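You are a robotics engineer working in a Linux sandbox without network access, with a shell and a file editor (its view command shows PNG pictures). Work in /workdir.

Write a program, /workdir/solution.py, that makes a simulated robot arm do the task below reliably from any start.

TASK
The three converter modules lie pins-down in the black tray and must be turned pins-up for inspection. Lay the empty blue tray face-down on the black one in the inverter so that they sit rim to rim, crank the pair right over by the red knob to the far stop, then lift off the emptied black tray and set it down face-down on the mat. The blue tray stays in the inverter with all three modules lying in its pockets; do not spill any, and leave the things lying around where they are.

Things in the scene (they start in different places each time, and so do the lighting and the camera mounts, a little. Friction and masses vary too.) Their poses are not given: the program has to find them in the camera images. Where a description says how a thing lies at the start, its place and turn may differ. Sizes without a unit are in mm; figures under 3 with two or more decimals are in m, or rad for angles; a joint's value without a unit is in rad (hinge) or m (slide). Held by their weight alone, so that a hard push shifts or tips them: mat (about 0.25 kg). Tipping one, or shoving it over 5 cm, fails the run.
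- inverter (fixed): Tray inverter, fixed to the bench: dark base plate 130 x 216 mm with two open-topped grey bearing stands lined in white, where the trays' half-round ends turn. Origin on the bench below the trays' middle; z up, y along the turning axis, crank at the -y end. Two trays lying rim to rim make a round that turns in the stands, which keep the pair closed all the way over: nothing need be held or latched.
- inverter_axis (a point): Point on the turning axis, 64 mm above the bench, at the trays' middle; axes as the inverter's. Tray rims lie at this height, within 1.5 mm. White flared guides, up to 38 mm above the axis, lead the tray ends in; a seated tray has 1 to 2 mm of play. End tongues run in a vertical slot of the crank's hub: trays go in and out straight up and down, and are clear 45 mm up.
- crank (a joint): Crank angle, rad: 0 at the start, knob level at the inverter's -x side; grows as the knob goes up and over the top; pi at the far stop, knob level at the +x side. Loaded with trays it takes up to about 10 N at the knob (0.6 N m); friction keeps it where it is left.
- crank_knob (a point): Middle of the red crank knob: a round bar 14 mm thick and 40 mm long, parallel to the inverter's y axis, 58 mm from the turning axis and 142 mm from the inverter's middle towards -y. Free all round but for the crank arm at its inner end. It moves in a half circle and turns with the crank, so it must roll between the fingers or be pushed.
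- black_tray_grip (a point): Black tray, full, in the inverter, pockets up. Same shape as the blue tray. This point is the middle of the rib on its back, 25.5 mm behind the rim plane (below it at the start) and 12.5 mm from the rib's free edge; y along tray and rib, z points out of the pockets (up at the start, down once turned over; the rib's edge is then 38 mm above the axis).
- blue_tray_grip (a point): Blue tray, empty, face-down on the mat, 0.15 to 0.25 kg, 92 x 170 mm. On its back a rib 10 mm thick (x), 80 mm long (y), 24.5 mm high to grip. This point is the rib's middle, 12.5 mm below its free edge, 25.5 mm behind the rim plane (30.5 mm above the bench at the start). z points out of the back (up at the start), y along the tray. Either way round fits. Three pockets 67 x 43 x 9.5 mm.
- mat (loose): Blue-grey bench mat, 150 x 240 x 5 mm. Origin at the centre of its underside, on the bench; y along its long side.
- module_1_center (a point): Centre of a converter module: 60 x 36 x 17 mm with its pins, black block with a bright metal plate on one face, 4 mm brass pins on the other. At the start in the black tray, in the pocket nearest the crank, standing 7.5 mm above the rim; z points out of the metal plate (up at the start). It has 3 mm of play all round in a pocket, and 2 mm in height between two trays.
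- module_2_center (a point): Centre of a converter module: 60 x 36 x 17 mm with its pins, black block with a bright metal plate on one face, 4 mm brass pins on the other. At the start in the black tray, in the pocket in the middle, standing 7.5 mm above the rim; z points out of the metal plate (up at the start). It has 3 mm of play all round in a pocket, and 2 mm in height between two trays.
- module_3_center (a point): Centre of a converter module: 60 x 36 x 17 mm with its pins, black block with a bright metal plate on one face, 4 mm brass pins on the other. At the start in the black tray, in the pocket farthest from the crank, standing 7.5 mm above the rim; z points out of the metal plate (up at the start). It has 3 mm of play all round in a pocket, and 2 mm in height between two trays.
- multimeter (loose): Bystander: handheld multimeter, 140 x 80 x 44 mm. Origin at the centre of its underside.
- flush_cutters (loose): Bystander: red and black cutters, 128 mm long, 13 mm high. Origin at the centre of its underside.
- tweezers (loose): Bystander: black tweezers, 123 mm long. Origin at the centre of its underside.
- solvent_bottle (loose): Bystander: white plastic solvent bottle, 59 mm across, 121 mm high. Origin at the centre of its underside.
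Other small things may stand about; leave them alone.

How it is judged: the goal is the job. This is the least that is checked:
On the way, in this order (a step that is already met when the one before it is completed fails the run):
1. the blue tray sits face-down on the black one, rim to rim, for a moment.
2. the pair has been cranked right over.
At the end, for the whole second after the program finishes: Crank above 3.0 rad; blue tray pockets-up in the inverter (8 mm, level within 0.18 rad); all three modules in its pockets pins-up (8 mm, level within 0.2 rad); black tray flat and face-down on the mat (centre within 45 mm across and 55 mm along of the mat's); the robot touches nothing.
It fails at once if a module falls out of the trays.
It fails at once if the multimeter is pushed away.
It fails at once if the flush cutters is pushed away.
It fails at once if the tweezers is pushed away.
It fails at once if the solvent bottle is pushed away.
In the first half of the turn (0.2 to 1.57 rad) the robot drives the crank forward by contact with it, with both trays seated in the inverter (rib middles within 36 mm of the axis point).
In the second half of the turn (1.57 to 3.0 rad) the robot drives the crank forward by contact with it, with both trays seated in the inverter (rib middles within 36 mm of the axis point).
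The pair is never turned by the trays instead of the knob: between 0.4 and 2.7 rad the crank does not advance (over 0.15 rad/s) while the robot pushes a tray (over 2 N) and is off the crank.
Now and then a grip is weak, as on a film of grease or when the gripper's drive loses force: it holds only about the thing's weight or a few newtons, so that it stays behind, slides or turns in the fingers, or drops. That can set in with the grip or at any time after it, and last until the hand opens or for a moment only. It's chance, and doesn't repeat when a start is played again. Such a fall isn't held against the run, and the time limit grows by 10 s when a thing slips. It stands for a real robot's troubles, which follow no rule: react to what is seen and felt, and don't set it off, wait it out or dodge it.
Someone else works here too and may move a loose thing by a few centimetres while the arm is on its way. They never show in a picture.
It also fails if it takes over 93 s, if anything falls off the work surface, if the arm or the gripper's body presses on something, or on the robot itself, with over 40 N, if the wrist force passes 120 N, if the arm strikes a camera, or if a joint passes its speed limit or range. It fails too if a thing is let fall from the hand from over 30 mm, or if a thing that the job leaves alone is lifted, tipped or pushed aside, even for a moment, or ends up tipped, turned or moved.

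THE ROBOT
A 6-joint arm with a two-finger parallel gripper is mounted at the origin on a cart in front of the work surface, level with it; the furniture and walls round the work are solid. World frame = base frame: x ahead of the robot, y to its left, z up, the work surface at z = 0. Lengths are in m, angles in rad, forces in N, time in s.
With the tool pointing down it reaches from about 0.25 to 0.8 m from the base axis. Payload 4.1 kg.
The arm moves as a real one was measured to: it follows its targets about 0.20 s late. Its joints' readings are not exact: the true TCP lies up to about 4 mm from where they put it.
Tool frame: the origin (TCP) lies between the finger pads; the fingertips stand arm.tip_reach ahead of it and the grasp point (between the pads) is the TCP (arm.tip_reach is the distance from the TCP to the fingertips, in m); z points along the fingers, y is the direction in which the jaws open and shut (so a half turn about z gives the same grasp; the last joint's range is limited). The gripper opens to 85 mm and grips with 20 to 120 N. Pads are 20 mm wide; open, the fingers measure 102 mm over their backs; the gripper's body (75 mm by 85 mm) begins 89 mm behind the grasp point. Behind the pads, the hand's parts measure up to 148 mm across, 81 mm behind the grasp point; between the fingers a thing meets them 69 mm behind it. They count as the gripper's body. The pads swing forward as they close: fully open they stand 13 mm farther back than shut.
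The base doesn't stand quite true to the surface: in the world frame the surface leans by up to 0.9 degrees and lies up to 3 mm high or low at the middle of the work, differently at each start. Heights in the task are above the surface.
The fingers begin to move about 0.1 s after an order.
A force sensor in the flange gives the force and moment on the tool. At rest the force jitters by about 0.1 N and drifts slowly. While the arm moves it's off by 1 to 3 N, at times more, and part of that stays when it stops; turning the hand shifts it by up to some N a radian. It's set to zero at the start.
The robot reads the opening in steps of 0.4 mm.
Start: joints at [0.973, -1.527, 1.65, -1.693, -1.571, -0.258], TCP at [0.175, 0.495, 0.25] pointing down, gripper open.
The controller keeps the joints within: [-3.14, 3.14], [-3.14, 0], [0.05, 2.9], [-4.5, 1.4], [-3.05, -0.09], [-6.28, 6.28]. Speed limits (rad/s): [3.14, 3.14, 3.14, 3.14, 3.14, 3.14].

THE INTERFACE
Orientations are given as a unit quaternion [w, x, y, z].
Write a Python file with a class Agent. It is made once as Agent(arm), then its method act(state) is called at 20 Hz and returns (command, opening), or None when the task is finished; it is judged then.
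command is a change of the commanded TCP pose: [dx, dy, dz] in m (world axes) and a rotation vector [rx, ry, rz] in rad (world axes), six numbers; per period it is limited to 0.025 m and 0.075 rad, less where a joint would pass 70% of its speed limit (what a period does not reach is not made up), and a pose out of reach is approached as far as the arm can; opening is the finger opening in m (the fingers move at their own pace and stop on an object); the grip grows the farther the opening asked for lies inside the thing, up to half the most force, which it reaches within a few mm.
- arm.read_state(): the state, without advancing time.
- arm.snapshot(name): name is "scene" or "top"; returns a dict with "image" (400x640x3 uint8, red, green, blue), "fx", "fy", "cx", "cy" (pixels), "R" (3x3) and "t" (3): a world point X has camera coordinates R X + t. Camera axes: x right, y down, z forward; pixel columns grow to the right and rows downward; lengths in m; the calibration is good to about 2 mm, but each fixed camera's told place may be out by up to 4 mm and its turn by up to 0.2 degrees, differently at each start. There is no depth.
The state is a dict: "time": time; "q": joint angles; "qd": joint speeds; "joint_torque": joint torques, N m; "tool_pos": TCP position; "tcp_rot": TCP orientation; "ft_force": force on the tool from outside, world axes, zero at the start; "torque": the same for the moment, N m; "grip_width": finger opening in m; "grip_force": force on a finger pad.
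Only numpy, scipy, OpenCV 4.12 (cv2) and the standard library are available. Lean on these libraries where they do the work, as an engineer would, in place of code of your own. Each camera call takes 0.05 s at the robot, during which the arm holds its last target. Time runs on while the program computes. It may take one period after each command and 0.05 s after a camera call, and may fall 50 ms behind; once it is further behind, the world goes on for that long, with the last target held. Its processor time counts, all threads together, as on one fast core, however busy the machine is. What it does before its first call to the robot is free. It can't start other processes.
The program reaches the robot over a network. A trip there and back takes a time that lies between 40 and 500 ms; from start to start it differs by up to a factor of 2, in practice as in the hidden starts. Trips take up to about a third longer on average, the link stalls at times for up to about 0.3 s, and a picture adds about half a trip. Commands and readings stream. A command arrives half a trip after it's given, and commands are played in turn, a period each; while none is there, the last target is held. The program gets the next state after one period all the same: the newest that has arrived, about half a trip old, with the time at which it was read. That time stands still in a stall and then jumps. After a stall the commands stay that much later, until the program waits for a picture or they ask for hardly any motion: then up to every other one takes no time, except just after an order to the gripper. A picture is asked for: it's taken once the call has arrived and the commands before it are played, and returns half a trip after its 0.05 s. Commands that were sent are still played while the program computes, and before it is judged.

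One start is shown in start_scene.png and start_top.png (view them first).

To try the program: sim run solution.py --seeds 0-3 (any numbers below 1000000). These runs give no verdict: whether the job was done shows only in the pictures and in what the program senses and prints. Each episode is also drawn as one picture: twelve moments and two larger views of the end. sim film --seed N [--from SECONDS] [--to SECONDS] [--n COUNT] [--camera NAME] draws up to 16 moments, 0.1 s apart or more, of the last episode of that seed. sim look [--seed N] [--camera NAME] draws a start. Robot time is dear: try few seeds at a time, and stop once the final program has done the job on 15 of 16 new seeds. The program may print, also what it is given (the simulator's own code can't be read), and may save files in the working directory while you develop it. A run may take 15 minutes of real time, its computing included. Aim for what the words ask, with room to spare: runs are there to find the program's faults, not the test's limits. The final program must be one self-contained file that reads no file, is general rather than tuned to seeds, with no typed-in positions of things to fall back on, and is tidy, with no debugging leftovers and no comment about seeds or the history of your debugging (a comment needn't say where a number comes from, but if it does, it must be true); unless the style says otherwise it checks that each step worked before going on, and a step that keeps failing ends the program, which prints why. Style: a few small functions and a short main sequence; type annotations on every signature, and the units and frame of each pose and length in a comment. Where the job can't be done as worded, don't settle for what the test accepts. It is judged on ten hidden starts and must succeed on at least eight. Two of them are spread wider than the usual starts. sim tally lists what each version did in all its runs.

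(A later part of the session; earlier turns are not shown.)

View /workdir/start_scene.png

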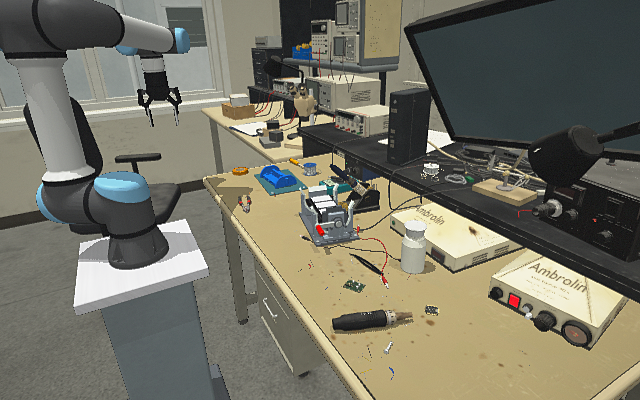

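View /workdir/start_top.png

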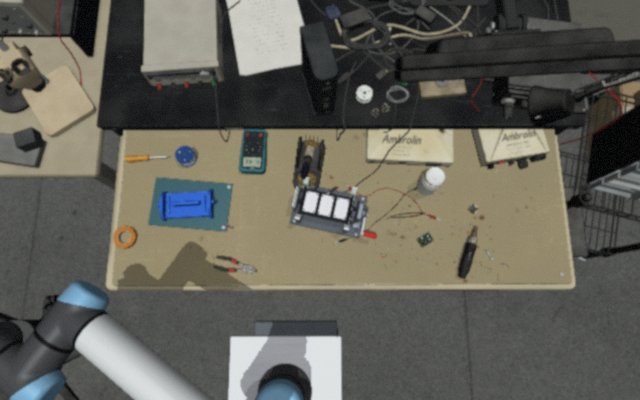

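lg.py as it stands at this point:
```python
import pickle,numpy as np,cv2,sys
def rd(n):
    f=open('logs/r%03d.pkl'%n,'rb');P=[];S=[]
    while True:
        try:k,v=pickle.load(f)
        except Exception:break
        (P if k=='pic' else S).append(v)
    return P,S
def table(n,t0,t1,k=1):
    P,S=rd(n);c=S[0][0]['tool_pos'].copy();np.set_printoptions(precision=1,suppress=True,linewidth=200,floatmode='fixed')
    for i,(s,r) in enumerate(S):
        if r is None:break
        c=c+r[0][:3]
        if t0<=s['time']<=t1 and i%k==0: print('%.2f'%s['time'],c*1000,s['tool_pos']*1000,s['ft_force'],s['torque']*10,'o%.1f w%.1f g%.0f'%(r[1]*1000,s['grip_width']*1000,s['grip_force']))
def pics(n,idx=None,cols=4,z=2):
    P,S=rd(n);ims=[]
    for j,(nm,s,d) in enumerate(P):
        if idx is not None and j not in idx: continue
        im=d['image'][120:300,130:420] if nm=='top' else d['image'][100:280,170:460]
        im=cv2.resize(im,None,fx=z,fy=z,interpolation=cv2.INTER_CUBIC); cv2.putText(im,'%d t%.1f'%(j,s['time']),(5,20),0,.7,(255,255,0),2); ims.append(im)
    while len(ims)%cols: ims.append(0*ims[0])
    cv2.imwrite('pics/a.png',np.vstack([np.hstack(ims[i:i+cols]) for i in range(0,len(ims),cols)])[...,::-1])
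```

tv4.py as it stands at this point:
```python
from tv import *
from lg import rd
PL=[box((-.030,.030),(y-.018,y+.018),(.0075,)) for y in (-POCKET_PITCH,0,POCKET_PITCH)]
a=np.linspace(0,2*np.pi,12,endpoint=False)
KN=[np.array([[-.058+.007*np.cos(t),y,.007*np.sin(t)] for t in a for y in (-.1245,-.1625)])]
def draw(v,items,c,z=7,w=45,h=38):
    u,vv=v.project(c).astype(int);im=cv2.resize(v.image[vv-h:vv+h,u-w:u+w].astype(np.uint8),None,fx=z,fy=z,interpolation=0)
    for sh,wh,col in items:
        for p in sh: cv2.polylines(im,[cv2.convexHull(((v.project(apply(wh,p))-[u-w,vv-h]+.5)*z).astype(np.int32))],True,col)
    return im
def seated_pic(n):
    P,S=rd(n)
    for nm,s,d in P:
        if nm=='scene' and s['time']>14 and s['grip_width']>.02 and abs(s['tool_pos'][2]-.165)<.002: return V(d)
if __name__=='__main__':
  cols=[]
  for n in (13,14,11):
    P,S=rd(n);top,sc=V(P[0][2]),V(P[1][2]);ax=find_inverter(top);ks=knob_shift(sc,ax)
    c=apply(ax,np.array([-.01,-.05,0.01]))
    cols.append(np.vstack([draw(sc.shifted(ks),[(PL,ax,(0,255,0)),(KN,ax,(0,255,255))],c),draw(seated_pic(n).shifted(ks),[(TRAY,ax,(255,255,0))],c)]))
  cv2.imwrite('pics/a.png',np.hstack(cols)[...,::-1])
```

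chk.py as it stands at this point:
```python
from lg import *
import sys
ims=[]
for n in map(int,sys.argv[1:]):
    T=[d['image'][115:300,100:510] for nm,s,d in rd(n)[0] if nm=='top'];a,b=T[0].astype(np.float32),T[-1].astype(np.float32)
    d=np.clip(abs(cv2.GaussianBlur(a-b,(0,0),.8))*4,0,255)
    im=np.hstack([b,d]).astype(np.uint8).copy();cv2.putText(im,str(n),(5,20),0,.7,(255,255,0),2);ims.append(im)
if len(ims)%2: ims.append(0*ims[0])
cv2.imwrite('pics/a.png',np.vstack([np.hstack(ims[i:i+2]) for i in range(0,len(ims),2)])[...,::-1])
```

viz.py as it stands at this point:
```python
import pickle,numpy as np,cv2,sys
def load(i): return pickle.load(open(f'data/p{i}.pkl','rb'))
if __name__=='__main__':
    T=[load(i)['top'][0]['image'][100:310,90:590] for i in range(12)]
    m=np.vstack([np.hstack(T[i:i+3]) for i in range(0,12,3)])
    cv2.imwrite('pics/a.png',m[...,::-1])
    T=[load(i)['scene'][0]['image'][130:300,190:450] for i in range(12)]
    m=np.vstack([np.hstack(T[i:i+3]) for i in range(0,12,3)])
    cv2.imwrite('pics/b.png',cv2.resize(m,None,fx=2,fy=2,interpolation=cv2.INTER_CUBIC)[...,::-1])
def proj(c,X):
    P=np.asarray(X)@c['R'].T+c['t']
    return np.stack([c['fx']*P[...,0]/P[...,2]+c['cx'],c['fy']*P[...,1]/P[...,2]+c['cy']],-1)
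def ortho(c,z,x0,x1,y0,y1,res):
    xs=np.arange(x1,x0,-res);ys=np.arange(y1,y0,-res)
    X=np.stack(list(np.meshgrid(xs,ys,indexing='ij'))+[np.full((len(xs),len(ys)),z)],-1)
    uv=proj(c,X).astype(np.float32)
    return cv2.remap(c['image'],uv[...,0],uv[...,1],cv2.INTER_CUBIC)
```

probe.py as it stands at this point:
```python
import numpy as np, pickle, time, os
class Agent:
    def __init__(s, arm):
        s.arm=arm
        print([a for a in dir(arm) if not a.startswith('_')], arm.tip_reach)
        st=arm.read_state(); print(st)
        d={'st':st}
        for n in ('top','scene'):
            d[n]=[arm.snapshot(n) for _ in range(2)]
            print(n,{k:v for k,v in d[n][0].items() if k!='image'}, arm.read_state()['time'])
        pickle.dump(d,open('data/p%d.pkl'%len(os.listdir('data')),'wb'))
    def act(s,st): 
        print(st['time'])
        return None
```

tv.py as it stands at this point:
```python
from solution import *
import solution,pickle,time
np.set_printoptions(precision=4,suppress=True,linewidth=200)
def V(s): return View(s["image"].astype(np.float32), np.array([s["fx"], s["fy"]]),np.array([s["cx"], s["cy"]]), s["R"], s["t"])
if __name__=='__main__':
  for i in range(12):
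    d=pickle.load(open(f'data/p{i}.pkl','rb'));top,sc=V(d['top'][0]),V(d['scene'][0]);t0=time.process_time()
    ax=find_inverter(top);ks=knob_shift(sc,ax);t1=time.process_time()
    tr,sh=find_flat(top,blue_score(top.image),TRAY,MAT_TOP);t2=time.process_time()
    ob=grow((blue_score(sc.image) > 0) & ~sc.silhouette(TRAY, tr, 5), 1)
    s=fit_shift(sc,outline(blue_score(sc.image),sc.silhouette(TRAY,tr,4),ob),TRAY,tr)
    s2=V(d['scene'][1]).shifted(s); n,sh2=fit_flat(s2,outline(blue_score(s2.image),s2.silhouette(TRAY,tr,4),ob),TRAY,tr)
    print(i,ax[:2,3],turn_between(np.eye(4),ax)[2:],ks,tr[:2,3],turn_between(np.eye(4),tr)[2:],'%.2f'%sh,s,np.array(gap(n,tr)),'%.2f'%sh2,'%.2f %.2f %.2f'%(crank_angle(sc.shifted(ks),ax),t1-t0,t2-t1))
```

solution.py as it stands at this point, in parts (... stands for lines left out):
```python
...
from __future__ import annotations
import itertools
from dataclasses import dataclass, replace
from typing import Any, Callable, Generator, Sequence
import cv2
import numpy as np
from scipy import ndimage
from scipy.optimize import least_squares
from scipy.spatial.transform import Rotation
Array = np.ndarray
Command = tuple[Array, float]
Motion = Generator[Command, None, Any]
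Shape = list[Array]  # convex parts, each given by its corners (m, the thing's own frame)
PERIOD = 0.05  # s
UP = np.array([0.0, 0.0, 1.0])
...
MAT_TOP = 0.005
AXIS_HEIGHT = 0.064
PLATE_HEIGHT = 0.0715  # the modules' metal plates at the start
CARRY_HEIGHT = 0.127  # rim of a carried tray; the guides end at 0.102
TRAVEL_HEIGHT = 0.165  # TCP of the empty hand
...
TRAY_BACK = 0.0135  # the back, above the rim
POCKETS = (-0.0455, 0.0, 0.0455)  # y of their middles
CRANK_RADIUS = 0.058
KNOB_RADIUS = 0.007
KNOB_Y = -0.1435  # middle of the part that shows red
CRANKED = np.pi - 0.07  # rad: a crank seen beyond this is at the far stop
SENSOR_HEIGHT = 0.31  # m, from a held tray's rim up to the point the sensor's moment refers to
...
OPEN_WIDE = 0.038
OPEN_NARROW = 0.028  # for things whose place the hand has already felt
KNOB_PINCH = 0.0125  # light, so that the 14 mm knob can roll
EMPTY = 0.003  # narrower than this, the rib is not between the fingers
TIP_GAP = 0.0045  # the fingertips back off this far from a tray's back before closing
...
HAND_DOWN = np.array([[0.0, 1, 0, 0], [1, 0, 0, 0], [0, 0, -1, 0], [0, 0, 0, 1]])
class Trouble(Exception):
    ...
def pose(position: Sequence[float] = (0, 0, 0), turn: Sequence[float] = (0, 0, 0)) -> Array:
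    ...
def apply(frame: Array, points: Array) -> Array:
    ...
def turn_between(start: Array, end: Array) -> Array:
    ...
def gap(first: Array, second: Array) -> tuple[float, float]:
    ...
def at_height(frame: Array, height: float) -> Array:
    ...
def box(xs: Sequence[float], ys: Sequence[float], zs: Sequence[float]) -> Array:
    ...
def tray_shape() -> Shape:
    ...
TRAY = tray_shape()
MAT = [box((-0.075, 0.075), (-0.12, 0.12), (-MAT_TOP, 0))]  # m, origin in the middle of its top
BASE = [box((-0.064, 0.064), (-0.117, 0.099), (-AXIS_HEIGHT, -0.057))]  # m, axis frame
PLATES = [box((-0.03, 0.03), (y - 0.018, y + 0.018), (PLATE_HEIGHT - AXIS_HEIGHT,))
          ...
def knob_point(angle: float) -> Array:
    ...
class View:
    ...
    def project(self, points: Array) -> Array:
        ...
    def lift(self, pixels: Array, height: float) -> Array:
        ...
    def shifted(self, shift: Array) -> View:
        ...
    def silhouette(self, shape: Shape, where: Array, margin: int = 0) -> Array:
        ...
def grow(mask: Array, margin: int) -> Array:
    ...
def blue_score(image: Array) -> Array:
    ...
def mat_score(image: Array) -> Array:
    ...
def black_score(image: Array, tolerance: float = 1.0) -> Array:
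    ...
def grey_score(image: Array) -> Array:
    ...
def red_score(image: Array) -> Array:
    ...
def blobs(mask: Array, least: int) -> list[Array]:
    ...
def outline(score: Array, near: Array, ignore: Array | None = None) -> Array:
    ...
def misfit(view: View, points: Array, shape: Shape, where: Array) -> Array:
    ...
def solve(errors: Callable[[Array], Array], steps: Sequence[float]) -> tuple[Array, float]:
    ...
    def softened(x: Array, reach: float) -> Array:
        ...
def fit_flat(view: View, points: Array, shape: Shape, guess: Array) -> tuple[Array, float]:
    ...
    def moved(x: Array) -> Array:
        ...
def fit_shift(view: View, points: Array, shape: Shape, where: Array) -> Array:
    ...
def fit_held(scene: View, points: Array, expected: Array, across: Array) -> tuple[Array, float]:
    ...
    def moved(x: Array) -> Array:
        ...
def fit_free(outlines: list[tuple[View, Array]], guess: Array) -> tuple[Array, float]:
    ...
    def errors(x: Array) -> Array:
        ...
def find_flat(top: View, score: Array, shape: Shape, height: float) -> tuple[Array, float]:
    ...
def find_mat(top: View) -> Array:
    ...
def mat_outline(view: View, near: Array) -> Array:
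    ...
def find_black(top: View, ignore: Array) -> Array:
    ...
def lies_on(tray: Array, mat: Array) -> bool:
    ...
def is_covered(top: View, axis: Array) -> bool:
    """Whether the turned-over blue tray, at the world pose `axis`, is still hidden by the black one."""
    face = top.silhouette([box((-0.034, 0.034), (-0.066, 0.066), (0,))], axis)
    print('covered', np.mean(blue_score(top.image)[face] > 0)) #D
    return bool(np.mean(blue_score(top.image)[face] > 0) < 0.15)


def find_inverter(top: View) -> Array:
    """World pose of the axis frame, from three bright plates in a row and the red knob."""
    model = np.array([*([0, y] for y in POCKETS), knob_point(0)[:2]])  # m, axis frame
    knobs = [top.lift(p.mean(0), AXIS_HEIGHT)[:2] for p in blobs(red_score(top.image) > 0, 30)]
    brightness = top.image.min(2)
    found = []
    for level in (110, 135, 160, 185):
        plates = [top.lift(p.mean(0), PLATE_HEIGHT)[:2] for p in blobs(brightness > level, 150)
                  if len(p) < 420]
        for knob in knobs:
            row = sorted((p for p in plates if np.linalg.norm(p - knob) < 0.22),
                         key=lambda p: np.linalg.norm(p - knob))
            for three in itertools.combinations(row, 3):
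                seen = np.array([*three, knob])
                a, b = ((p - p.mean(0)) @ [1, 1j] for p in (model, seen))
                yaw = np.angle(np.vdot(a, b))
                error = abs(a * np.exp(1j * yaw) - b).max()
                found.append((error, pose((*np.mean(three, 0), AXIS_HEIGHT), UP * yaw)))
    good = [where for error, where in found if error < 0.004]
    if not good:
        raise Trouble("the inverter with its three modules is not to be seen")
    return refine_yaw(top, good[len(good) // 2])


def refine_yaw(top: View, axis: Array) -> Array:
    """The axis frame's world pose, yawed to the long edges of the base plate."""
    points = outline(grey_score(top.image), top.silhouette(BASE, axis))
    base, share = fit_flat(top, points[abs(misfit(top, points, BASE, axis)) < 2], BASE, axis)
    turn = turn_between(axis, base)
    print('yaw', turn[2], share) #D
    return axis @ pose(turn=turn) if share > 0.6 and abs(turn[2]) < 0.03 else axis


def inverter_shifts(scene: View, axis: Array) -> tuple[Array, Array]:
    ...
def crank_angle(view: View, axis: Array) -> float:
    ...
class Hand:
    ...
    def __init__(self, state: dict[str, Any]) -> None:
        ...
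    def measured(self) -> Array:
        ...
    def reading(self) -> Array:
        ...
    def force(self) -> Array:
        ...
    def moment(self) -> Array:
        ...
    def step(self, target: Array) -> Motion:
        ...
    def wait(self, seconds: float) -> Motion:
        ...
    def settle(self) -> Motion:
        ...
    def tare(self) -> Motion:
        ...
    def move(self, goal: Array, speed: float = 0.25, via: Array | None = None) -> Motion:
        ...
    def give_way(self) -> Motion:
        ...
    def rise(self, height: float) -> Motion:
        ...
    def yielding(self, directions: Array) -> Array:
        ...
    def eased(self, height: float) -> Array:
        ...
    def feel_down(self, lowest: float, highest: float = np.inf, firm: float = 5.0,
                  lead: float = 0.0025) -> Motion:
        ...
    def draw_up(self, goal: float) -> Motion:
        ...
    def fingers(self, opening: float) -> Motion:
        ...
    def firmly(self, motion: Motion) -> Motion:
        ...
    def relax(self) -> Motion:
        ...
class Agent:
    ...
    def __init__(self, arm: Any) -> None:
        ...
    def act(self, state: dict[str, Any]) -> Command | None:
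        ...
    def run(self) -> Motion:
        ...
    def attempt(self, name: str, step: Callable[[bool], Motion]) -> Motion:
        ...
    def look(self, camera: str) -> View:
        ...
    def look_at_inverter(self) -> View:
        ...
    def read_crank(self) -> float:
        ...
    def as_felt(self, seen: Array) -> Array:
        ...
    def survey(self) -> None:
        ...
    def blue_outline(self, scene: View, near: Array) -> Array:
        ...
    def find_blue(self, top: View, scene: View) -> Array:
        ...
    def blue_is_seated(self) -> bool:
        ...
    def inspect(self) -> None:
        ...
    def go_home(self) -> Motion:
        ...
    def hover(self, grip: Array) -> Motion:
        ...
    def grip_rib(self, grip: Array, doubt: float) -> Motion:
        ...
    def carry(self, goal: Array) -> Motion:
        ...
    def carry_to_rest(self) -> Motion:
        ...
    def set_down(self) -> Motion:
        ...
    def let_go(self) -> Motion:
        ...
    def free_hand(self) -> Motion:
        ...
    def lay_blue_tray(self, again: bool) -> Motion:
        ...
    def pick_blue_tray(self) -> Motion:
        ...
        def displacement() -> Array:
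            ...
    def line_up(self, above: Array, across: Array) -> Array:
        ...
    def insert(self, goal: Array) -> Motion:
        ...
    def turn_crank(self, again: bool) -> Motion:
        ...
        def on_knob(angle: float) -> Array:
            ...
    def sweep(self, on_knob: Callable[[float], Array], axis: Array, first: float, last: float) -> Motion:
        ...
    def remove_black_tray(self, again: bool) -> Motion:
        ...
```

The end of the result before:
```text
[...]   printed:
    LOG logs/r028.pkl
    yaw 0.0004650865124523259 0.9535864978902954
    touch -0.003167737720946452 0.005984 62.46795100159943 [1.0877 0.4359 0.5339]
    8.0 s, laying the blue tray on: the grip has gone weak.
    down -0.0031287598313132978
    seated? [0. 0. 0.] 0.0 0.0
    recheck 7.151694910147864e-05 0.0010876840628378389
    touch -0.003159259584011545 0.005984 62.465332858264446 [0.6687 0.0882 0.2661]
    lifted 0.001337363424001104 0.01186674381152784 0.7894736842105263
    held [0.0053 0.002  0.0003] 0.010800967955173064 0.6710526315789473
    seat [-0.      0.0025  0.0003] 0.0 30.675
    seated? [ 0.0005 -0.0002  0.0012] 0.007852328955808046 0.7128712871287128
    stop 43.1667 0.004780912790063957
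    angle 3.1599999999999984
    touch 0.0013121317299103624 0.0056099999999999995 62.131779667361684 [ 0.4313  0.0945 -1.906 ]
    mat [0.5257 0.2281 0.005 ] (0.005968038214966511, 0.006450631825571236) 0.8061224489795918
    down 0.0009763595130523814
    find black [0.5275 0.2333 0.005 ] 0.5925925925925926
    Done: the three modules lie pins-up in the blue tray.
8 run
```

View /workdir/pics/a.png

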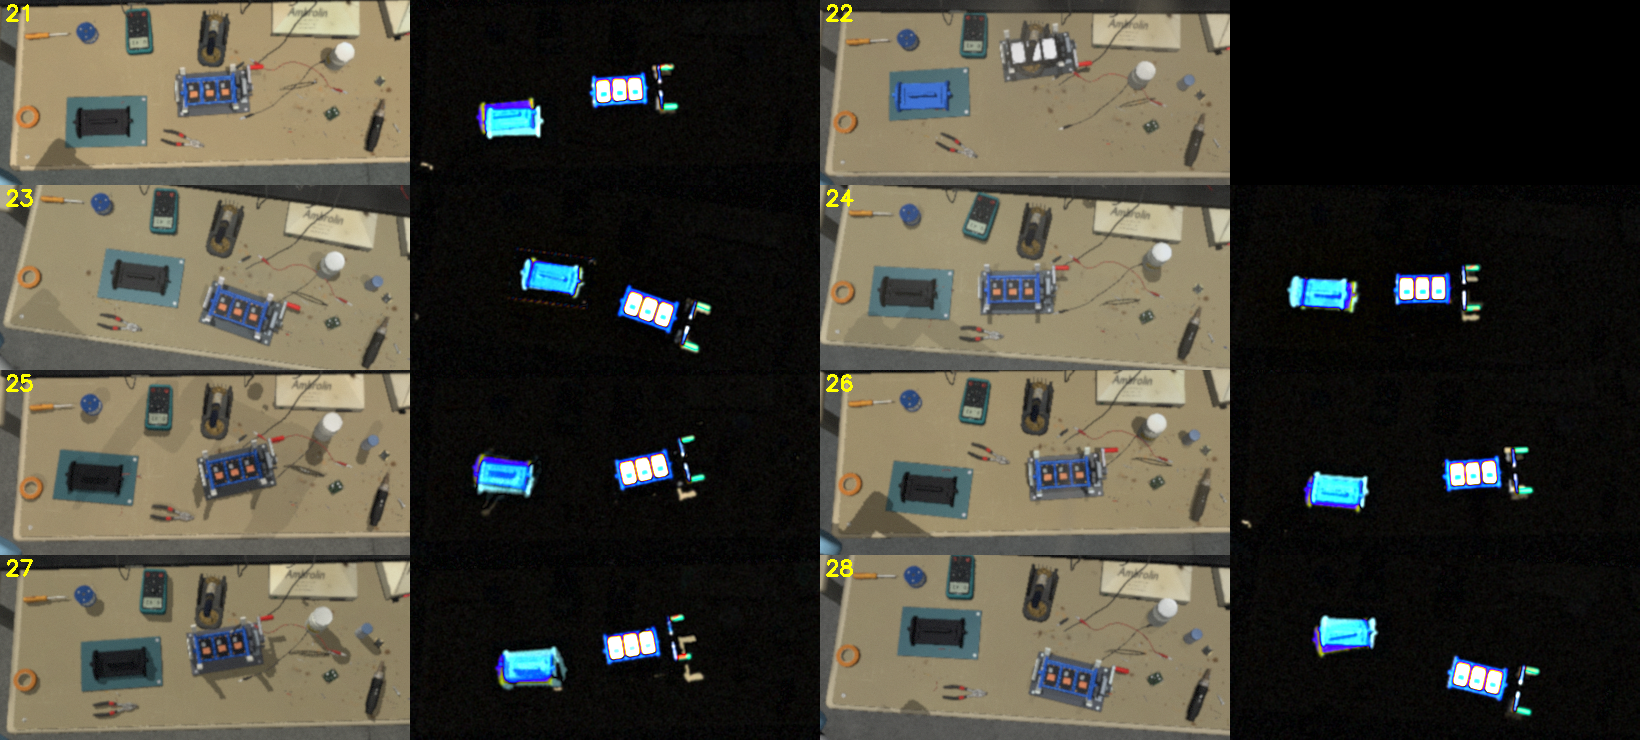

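```bash
cd /workdir; python3 -c "
from lg import *
P,S=rd(22)
a=P[0][2]['image'][125:215,270:400];b=P[1][2]['image'][150:240,300:430]
cv2.imwrite('pics/a.png',cv2.resize(np.hstack([a,b]),None,fx=7,fy=7,interpolation=cv2.INTER_CUBIC)[...,::-1])"
mkdir -p looks; for s in $(seq 100 159); do f=$(sim look --seed $s --camera top | awk '{print $2}'); mv $f looks/$s.png; done; python3 -c "
import cv2,numpy as np
I=[]
for s in range(100,160):
  a=cv2.imread(f'looks/{s}.png')[110:300,110:500].copy();cv2.putText(a,str(s),(5,25),0,.9,(0,255,255),2);I.append(cv2.resize(a,None,fx=.8,fy=.8,interpolation=cv2.INTER_AREA))
cv2.imwrite('pics/b.png',np.vstack([np.hstack(I[i:i+6]) for i in range(0,60,6)]))"
```

View /workdir/pics/a.png

View /workdir/pics/b.png

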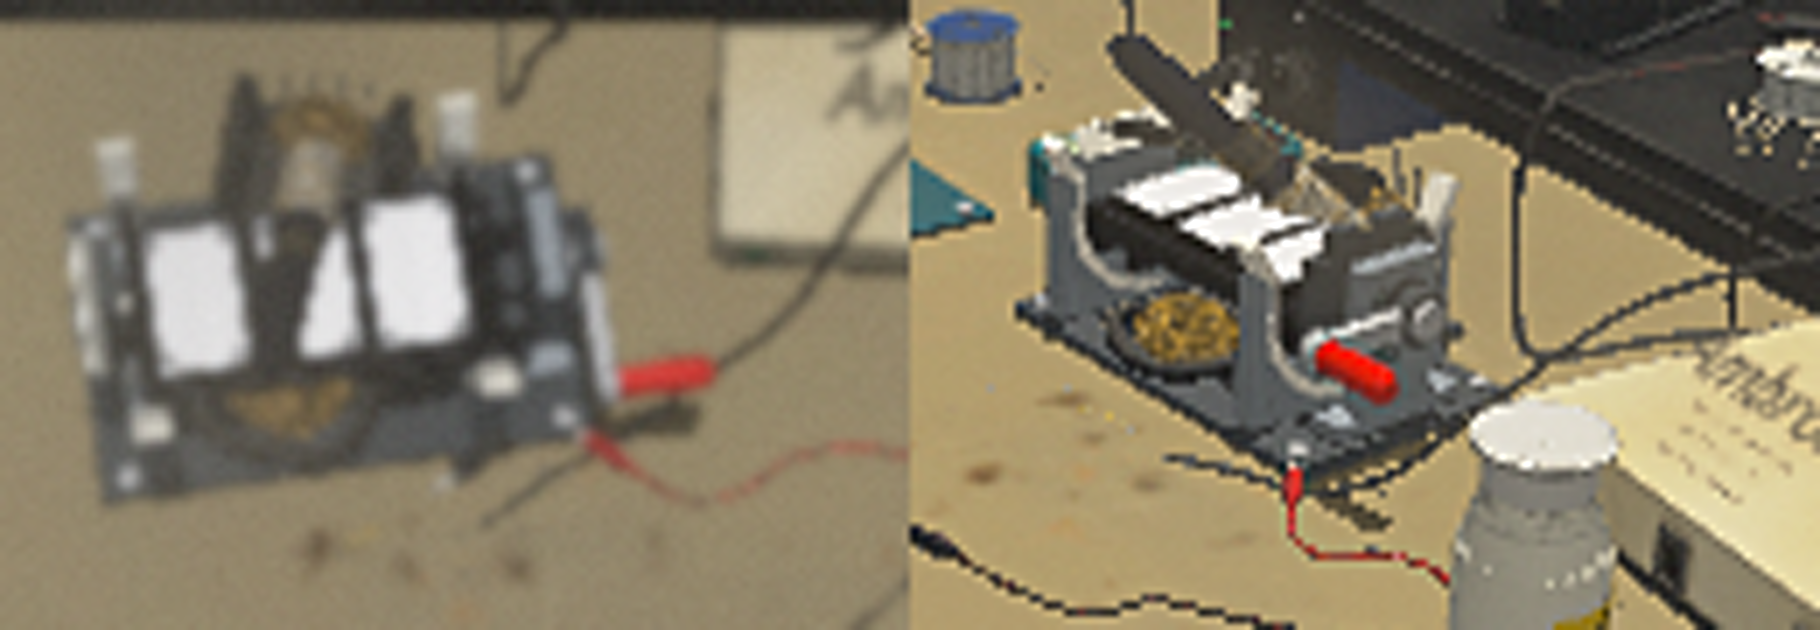

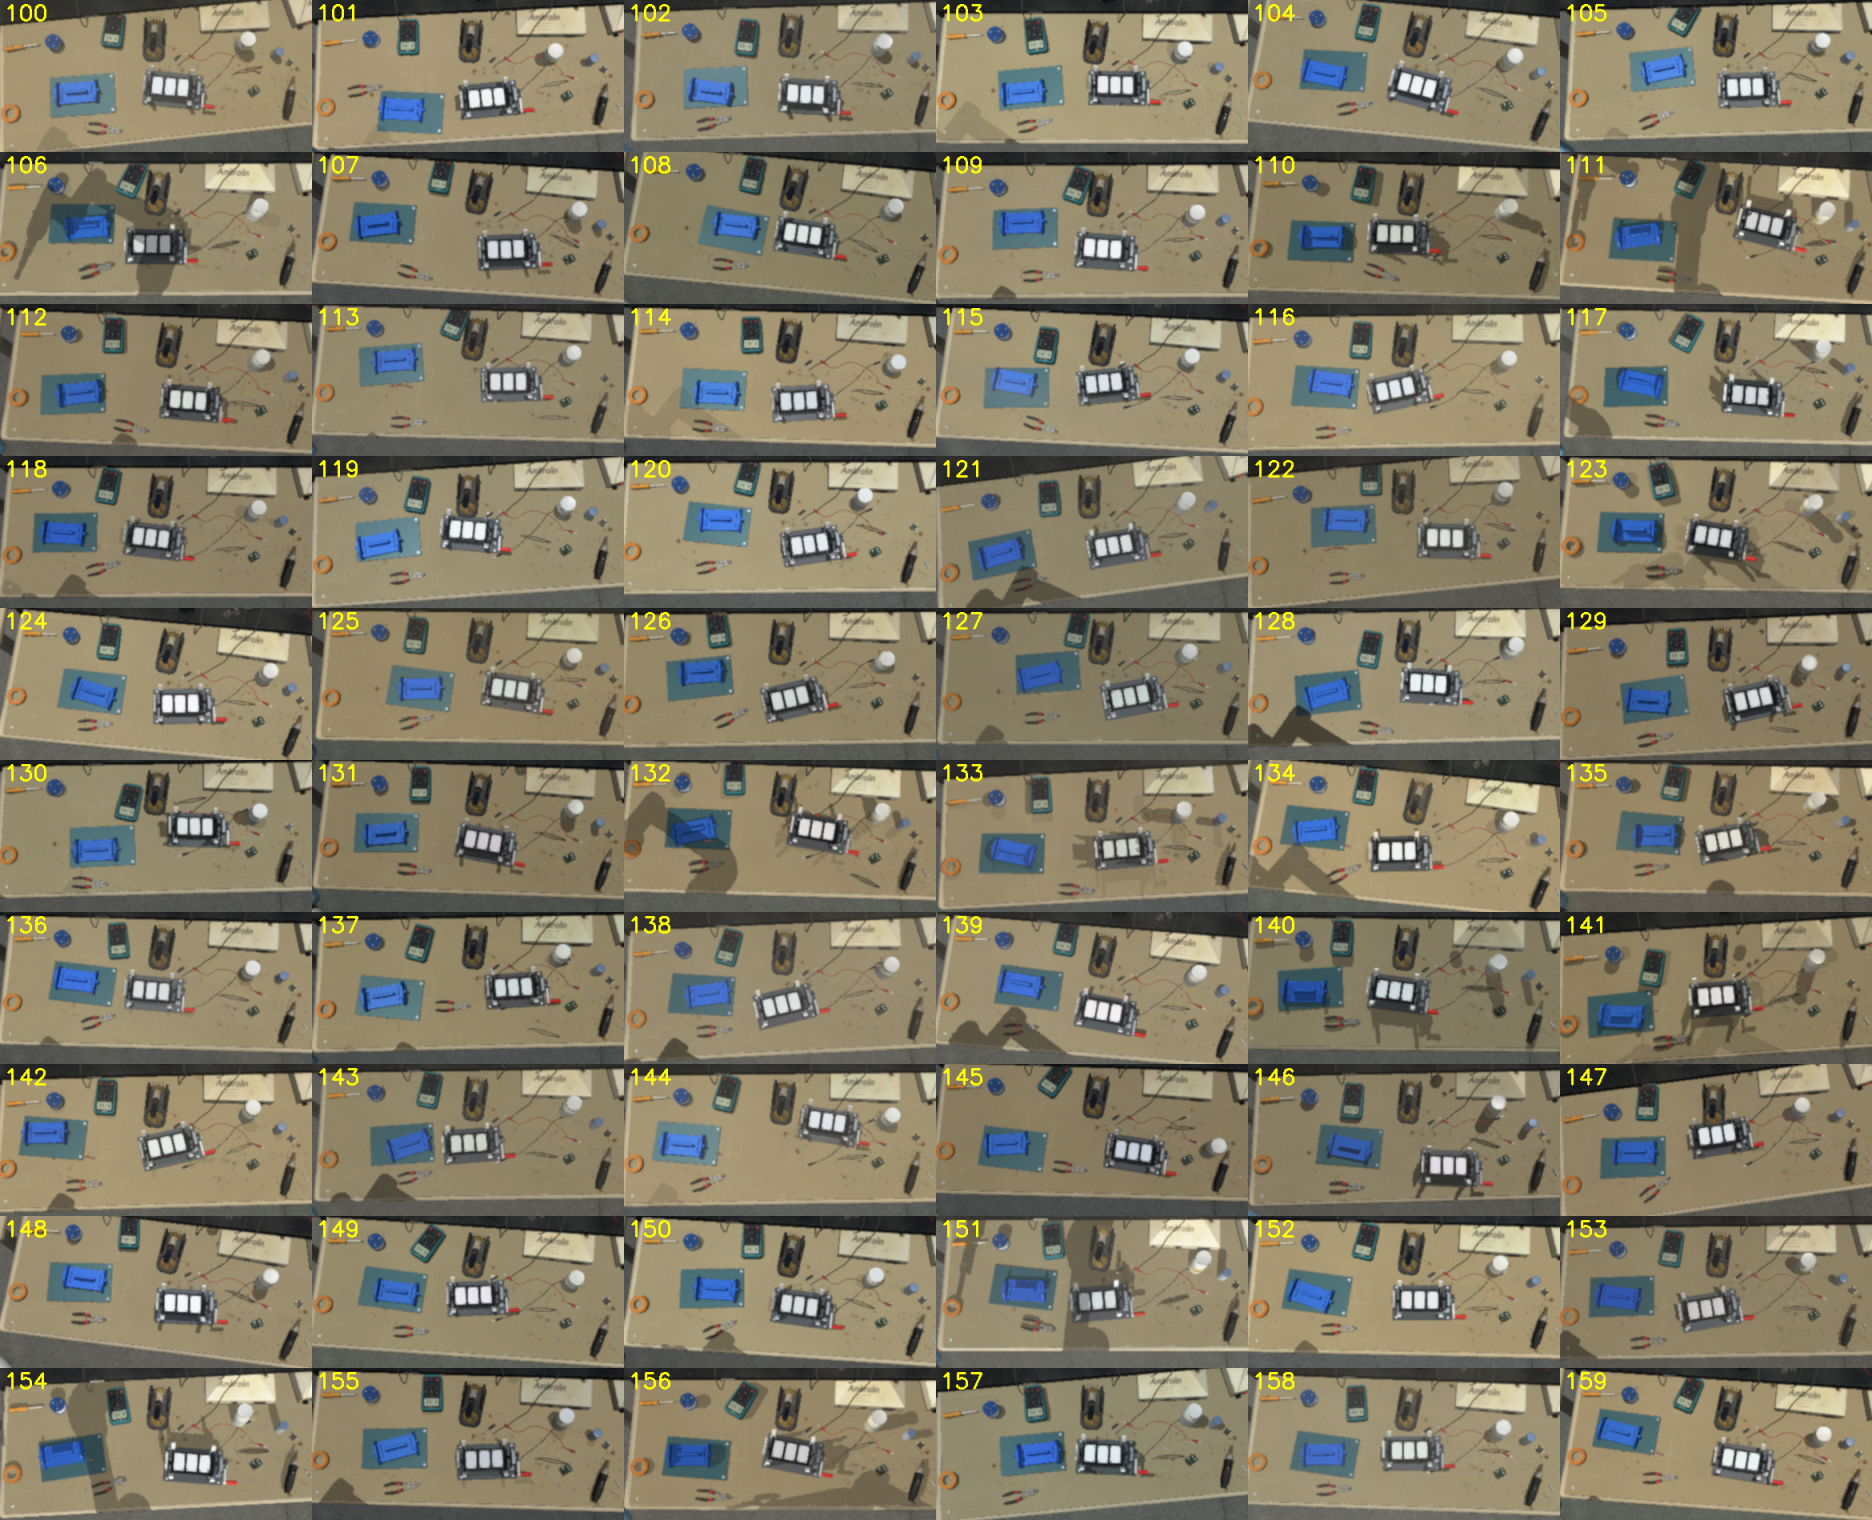

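```bash
cd /workdir; python3 - <<'E'
s=open('solution.py').read()
i=s.index("def find_inverter(");j=s.index("def refine_yaw")
s=s[:i]+'''def find_plates(top: View, level: float) -> list[Array]:
    """World x, y (m) of the whole module plates that are brighter than `level`."""
    plates = []
    for pixels in blobs(top.image.min(2) > level, 150):
        ground = top.lift(pixels, PLATE_HEIGHT)[:, :2]
        sides = np.sqrt(12 * np.linalg.eigvalsh(np.cov(ground.T)))
        if np.all(abs(sides - [0.036, 0.06]) < 0.005):
            plates.append(ground.mean(0))
    return plates


def find_inverter(top: View) -> Array:
    """World pose of the axis frame, from the red knob and any two of the three bright plates."""
    knobs = [top.lift(pixels.mean(0), AXIS_HEIGHT)[:2] for pixels in blobs(red_score(top.image) > 0, 30)]
    found = []
    for level in range(65, 200, 15):
        pairs = itertools.permutations(find_plates(top, level), 2)
        for knob, plates, ys in itertools.product(knobs, pairs, itertools.combinations(POCKETS, 2)):
            # Points of the plane as complex numbers, so that a turn is a product.
            model = np.array([[0, ys[0]], [0, ys[1]], knob_point(0)[:2]]) @ [1, 1j]
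            seen = np.array([*plates, knob]) @ [1, 1j]
            turn = np.sign(np.vdot(model - model.mean(), seen - seen.mean()))
            origins = seen - model * turn
            if abs(origins - origins.mean()).max() < 0.003:
                found.append([origins[:2].real.mean(), origins[:2].imag.mean(), np.angle(turn)])
    if not found:
        raise Trouble("the inverter with its modules is not to be seen")
    x, y, yaw = np.median(found, 0)
    return refine_yaw(top, pose((x, y, AXIS_HEIGHT), UP * yaw))


'''+s[j:]
open('solution.py','w').write(s)
E
python3 -c "import numpy;print(numpy.__version__)"; sed -i 's/^        print.*$//' probe.py; cat > probe2.py <<'E'
import pickle,os
class Agent:
    def __init__(s, arm):
        d={n:[arm.snapshot(n)] for n in ('top','scene')}
        k=12
        while True:
            try: f=open('data/p%d.pkl'%k,'xb');break
            except FileExistsError: k+=1
        pickle.dump(d,f);f.close();print('p',k)
    def act(s,st): return None
E
sim run probe2.py --seeds 41,106,111,132,140,141,146,151,154,156,110,123 | grep -E "^seed|^    p " | paste - - | cut -c1-60
cat > tv6.py <<'E'
from tv4 import *
import solution; solution.print=lambda *a:None
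import sys
ims=[]
for i in range(24):
    d=pickle.load(open(f'data/p{i}.pkl','rb'));top,sc=V(d['top'][0]),V(d['scene'][0]);t0=time.process_time()
    try:
        ax=find_inverter(top);t1=time.process_time();ks,ps=inverter_shifts(sc,ax)
    except Trouble as e: print(i,e);continue
    tr,sh=find_flat(top,blue_score(top.image),TRAY,MAT_TOP)
    ms=find_flat(top,mat_score(top.image),MAT,MAT_TOP)[1]
    print(i,ax[:2,3],turn_between(np.eye(4),ax)[2:],ks,ps-ks,'%.2f %.2f %.2f'%(sh,ms,t1-t0),round(crank_angle(sc.shifted(ks),ax),2))
    if i>=12: ims.append(np.hstack([draw(top,[(PL,ax,(0,255,0)),(KN,ax,(0,255,255)),(BASE,ax,(255,0,255))],apply(ax,np.array([0,-.03,0])),z=4,w=55,h=33)
       ,draw(sc.shifted(ps),[(PL,ax,(0,255,0))],ax[:3,3],z=6,w=32,h=22)]))
while len(ims)%2: ims.append(0*ims[0])
cv2.imwrite('pics/a.png',np.vstack([np.hstack(ims[i:i+2]) for i in range(0,len(ims),2)])[...,::-1])
E
python3 tv6.py
```

View /workdir/pics/a.png

```text
2.3.5
seed 41: ran (1.77 s)	    p 13
seed 106: ran (1.6 s)	    p 12
seed 111: ran (1.67 s)	    p 14
seed 132: ran (1.72 s)	    p 15
seed 140: ran (1.76 s)	    p 16
seed 141: ran (1.76 s)	    p 17
seed 146: ran (1.67 s)	    p 18
seed 151: ran (1.68 s)	    p 19
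seed 154: ran (1.72 s)	    p 20
seed 156: ran (1.62 s)	    p 21
seed 110: ran (1.71 s)	    p 22
seed 123: ran (1.67 s)	    p 23
Traceback (most recent call last):
  File "/workdir/tv6.py", line 1, in <module>
    from tv4 import *
  File "/workdir/tv4.py", line 3, in <module>
    PL=[box((-.030,.030),(y-.018,y+.018),(.0075,)) for y in (-POCKET_PITCH,0,POCKET_PITCH)]
                                                              ^^^^^^^^^^^^
NameError: name 'POCKET_PITCH' is not defined
```

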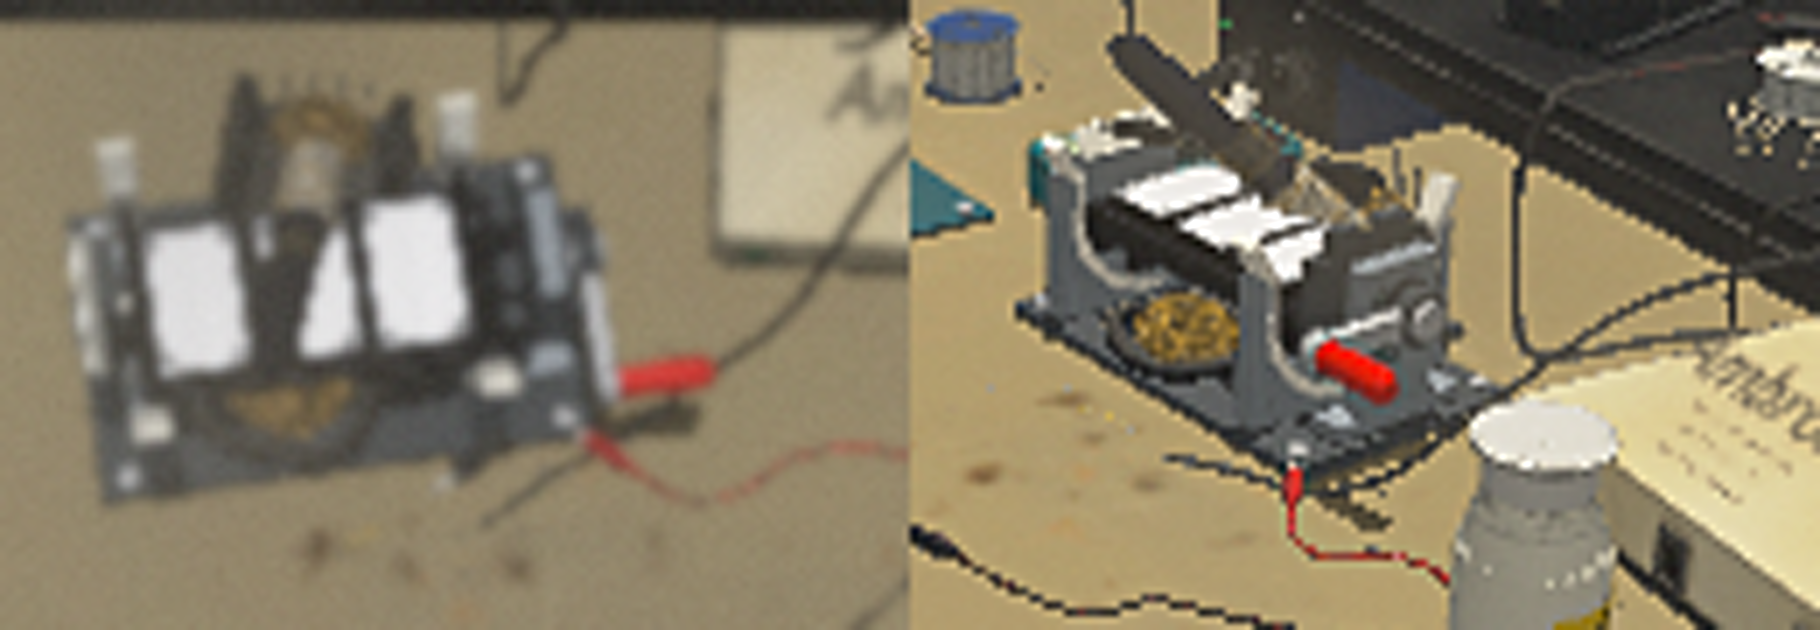

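```bash
cd /workdir; sed -i 's/(-POCKET_PITCH,0,POCKET_PITCH)/POCKETS/' tv4.py; python3 - <<'E'
s=open('solution.py').read()
s=s.replace("turn = np.sign(np.vdot(model - model.mean(), seen - seen.mean()))\n            origins = seen - model * turn","yaw = np.angle(np.vdot(model - model.mean(), seen - seen.mean()))\n            origins = seen - model * np.exp(1j * yaw)").replace("imag.mean(), np.angle(turn)]","imag.mean(), yaw]")
open('solution.py','w').write(s)
E
python3 tv6.py
```

View /workdir/pics/a.png

```text
0 [ 0.5158 -0.1091] [0.1974] [ 2.2197 -0.16  ] [0.1122 1.0704] 0.99 0.57 0.55 -0.0
1 [ 0.506 -0.111] [-0.2117] [-0.6808 -1.4968] [0.1232 0.5525] 0.99 0.88 0.55 -0.0
2 [ 0.405  -0.1763] [0.0385] [-0.9581  1.4867] [0.4699 0.8325] 1.00 0.57 0.53 -0.01
3 [ 0.4101 -0.18  ] [-0.1804] [-1.9364  1.2943] [0.2559 0.0758] 1.00 1.00 0.55 -0.0
4 [ 0.5011 -0.0676] [-0.1849] [ 0.3096 -1.958 ] [-0.0445  1.4921] 0.99 0.55 0.54 -0.0
5 [ 0.4605 -0.0534] [-0.0955] [ 0.5532 -0.0178] [-0.0557  0.7519] 0.99 0.88 0.54 -0.0
6 [ 0.4984 -0.0799] [-0.051] [-1.0385 -2.4059] [0.8488 1.4454] 1.00 1.00 0.46 -0.0
7 [ 0.4876 -0.126 ] [0.1276] [ 0.3342 -1.4556] [0.61   1.5479] 1.00 0.79 0.54 -0.0
8 [ 0.5241 -0.0595] [-0.1172] [-1.0709  0.1479] [0.5259 0.3636] 1.00 1.00 0.45 -0.0
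9 [ 0.515  -0.1296] [0.1161] [-2.7909 -1.0981] [0.4252 1.1449] 0.99 0.95 0.53 -0.0
10 [ 0.4661 -0.2027] [0.2111] [ 0.5499 -1.7516] [-0.0156  0.7941] 0.99 0.89 0.57 -0.0
11 [ 0.3964 -0.1832] [-0.2051] [0.8511 0.803 ] [0.0223 1.2038] 1.00 0.92 0.55 -0.0
12 [ 0.4513 -0.0522] [-0.0151] [ 0.8109 -1.7053] [-0.1488  0.9005] 1.00 0.96 0.57 -0.0
13 [ 0.6359 -0.0663] [0.1498] [ 0.8051 -1.9125] [0.8203 1.5451] 1.00 0.69 0.52 -0.0
14 [ 0.5356 -0.2013] [-0.1867] [-0.2168 -2.6542] [0.027  1.6785] 1.00 0.46 0.55 -0.0
15 [ 0.5219 -0.1933] [-0.149] [-1.7383 -2.0344] [0.4471 1.1298] 1.00 0.56 0.54 -0.0
16 [ 0.4867 -0.0309] [-0.1141] [ 1.7076 -1.4324] [0.3646 1.4995] 0.99 0.92 0.46 -0.0
17 [ 0.4923 -0.0629] [0.0187] [-0.1236 -2.0333] [0.3128 1.1015] 0.99 0.99 0.46 -0.0
18 [ 0.4059 -0.1949] [-0.0662] [-0.4843 -3.6937] [0.6277 2.4534] 0.99 0.78 0.46 -0.0
19 [ 0.4511 -0.05  ] [0.0904] [-0.1115  0.7636] [-1.6082  7.0027] 0.98 0.93 0.56 -0.0
20 [ 0.4314 -0.1707] [-0.1307] [2.0152 1.336 ] [0.5942 0.9761] 1.00 0.57 0.54 -0.0
21 [ 0.484  -0.0809] [-0.1835] [-1.2664 -2.0851] [0.5503 1.5897] 1.00 0.47 0.54 -0.0
22 [ 0.4854 -0.0187] [0.0045] [ 2.0592 -0.0569] [0.0827 0.6416] 1.00 1.00 0.45 -0.0
23 [ 0.4735 -0.0345] [-0.1364] [-0.556  -0.4652] [0.2857 0.5553] 1.00 1.00 0.53 -0.0
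```

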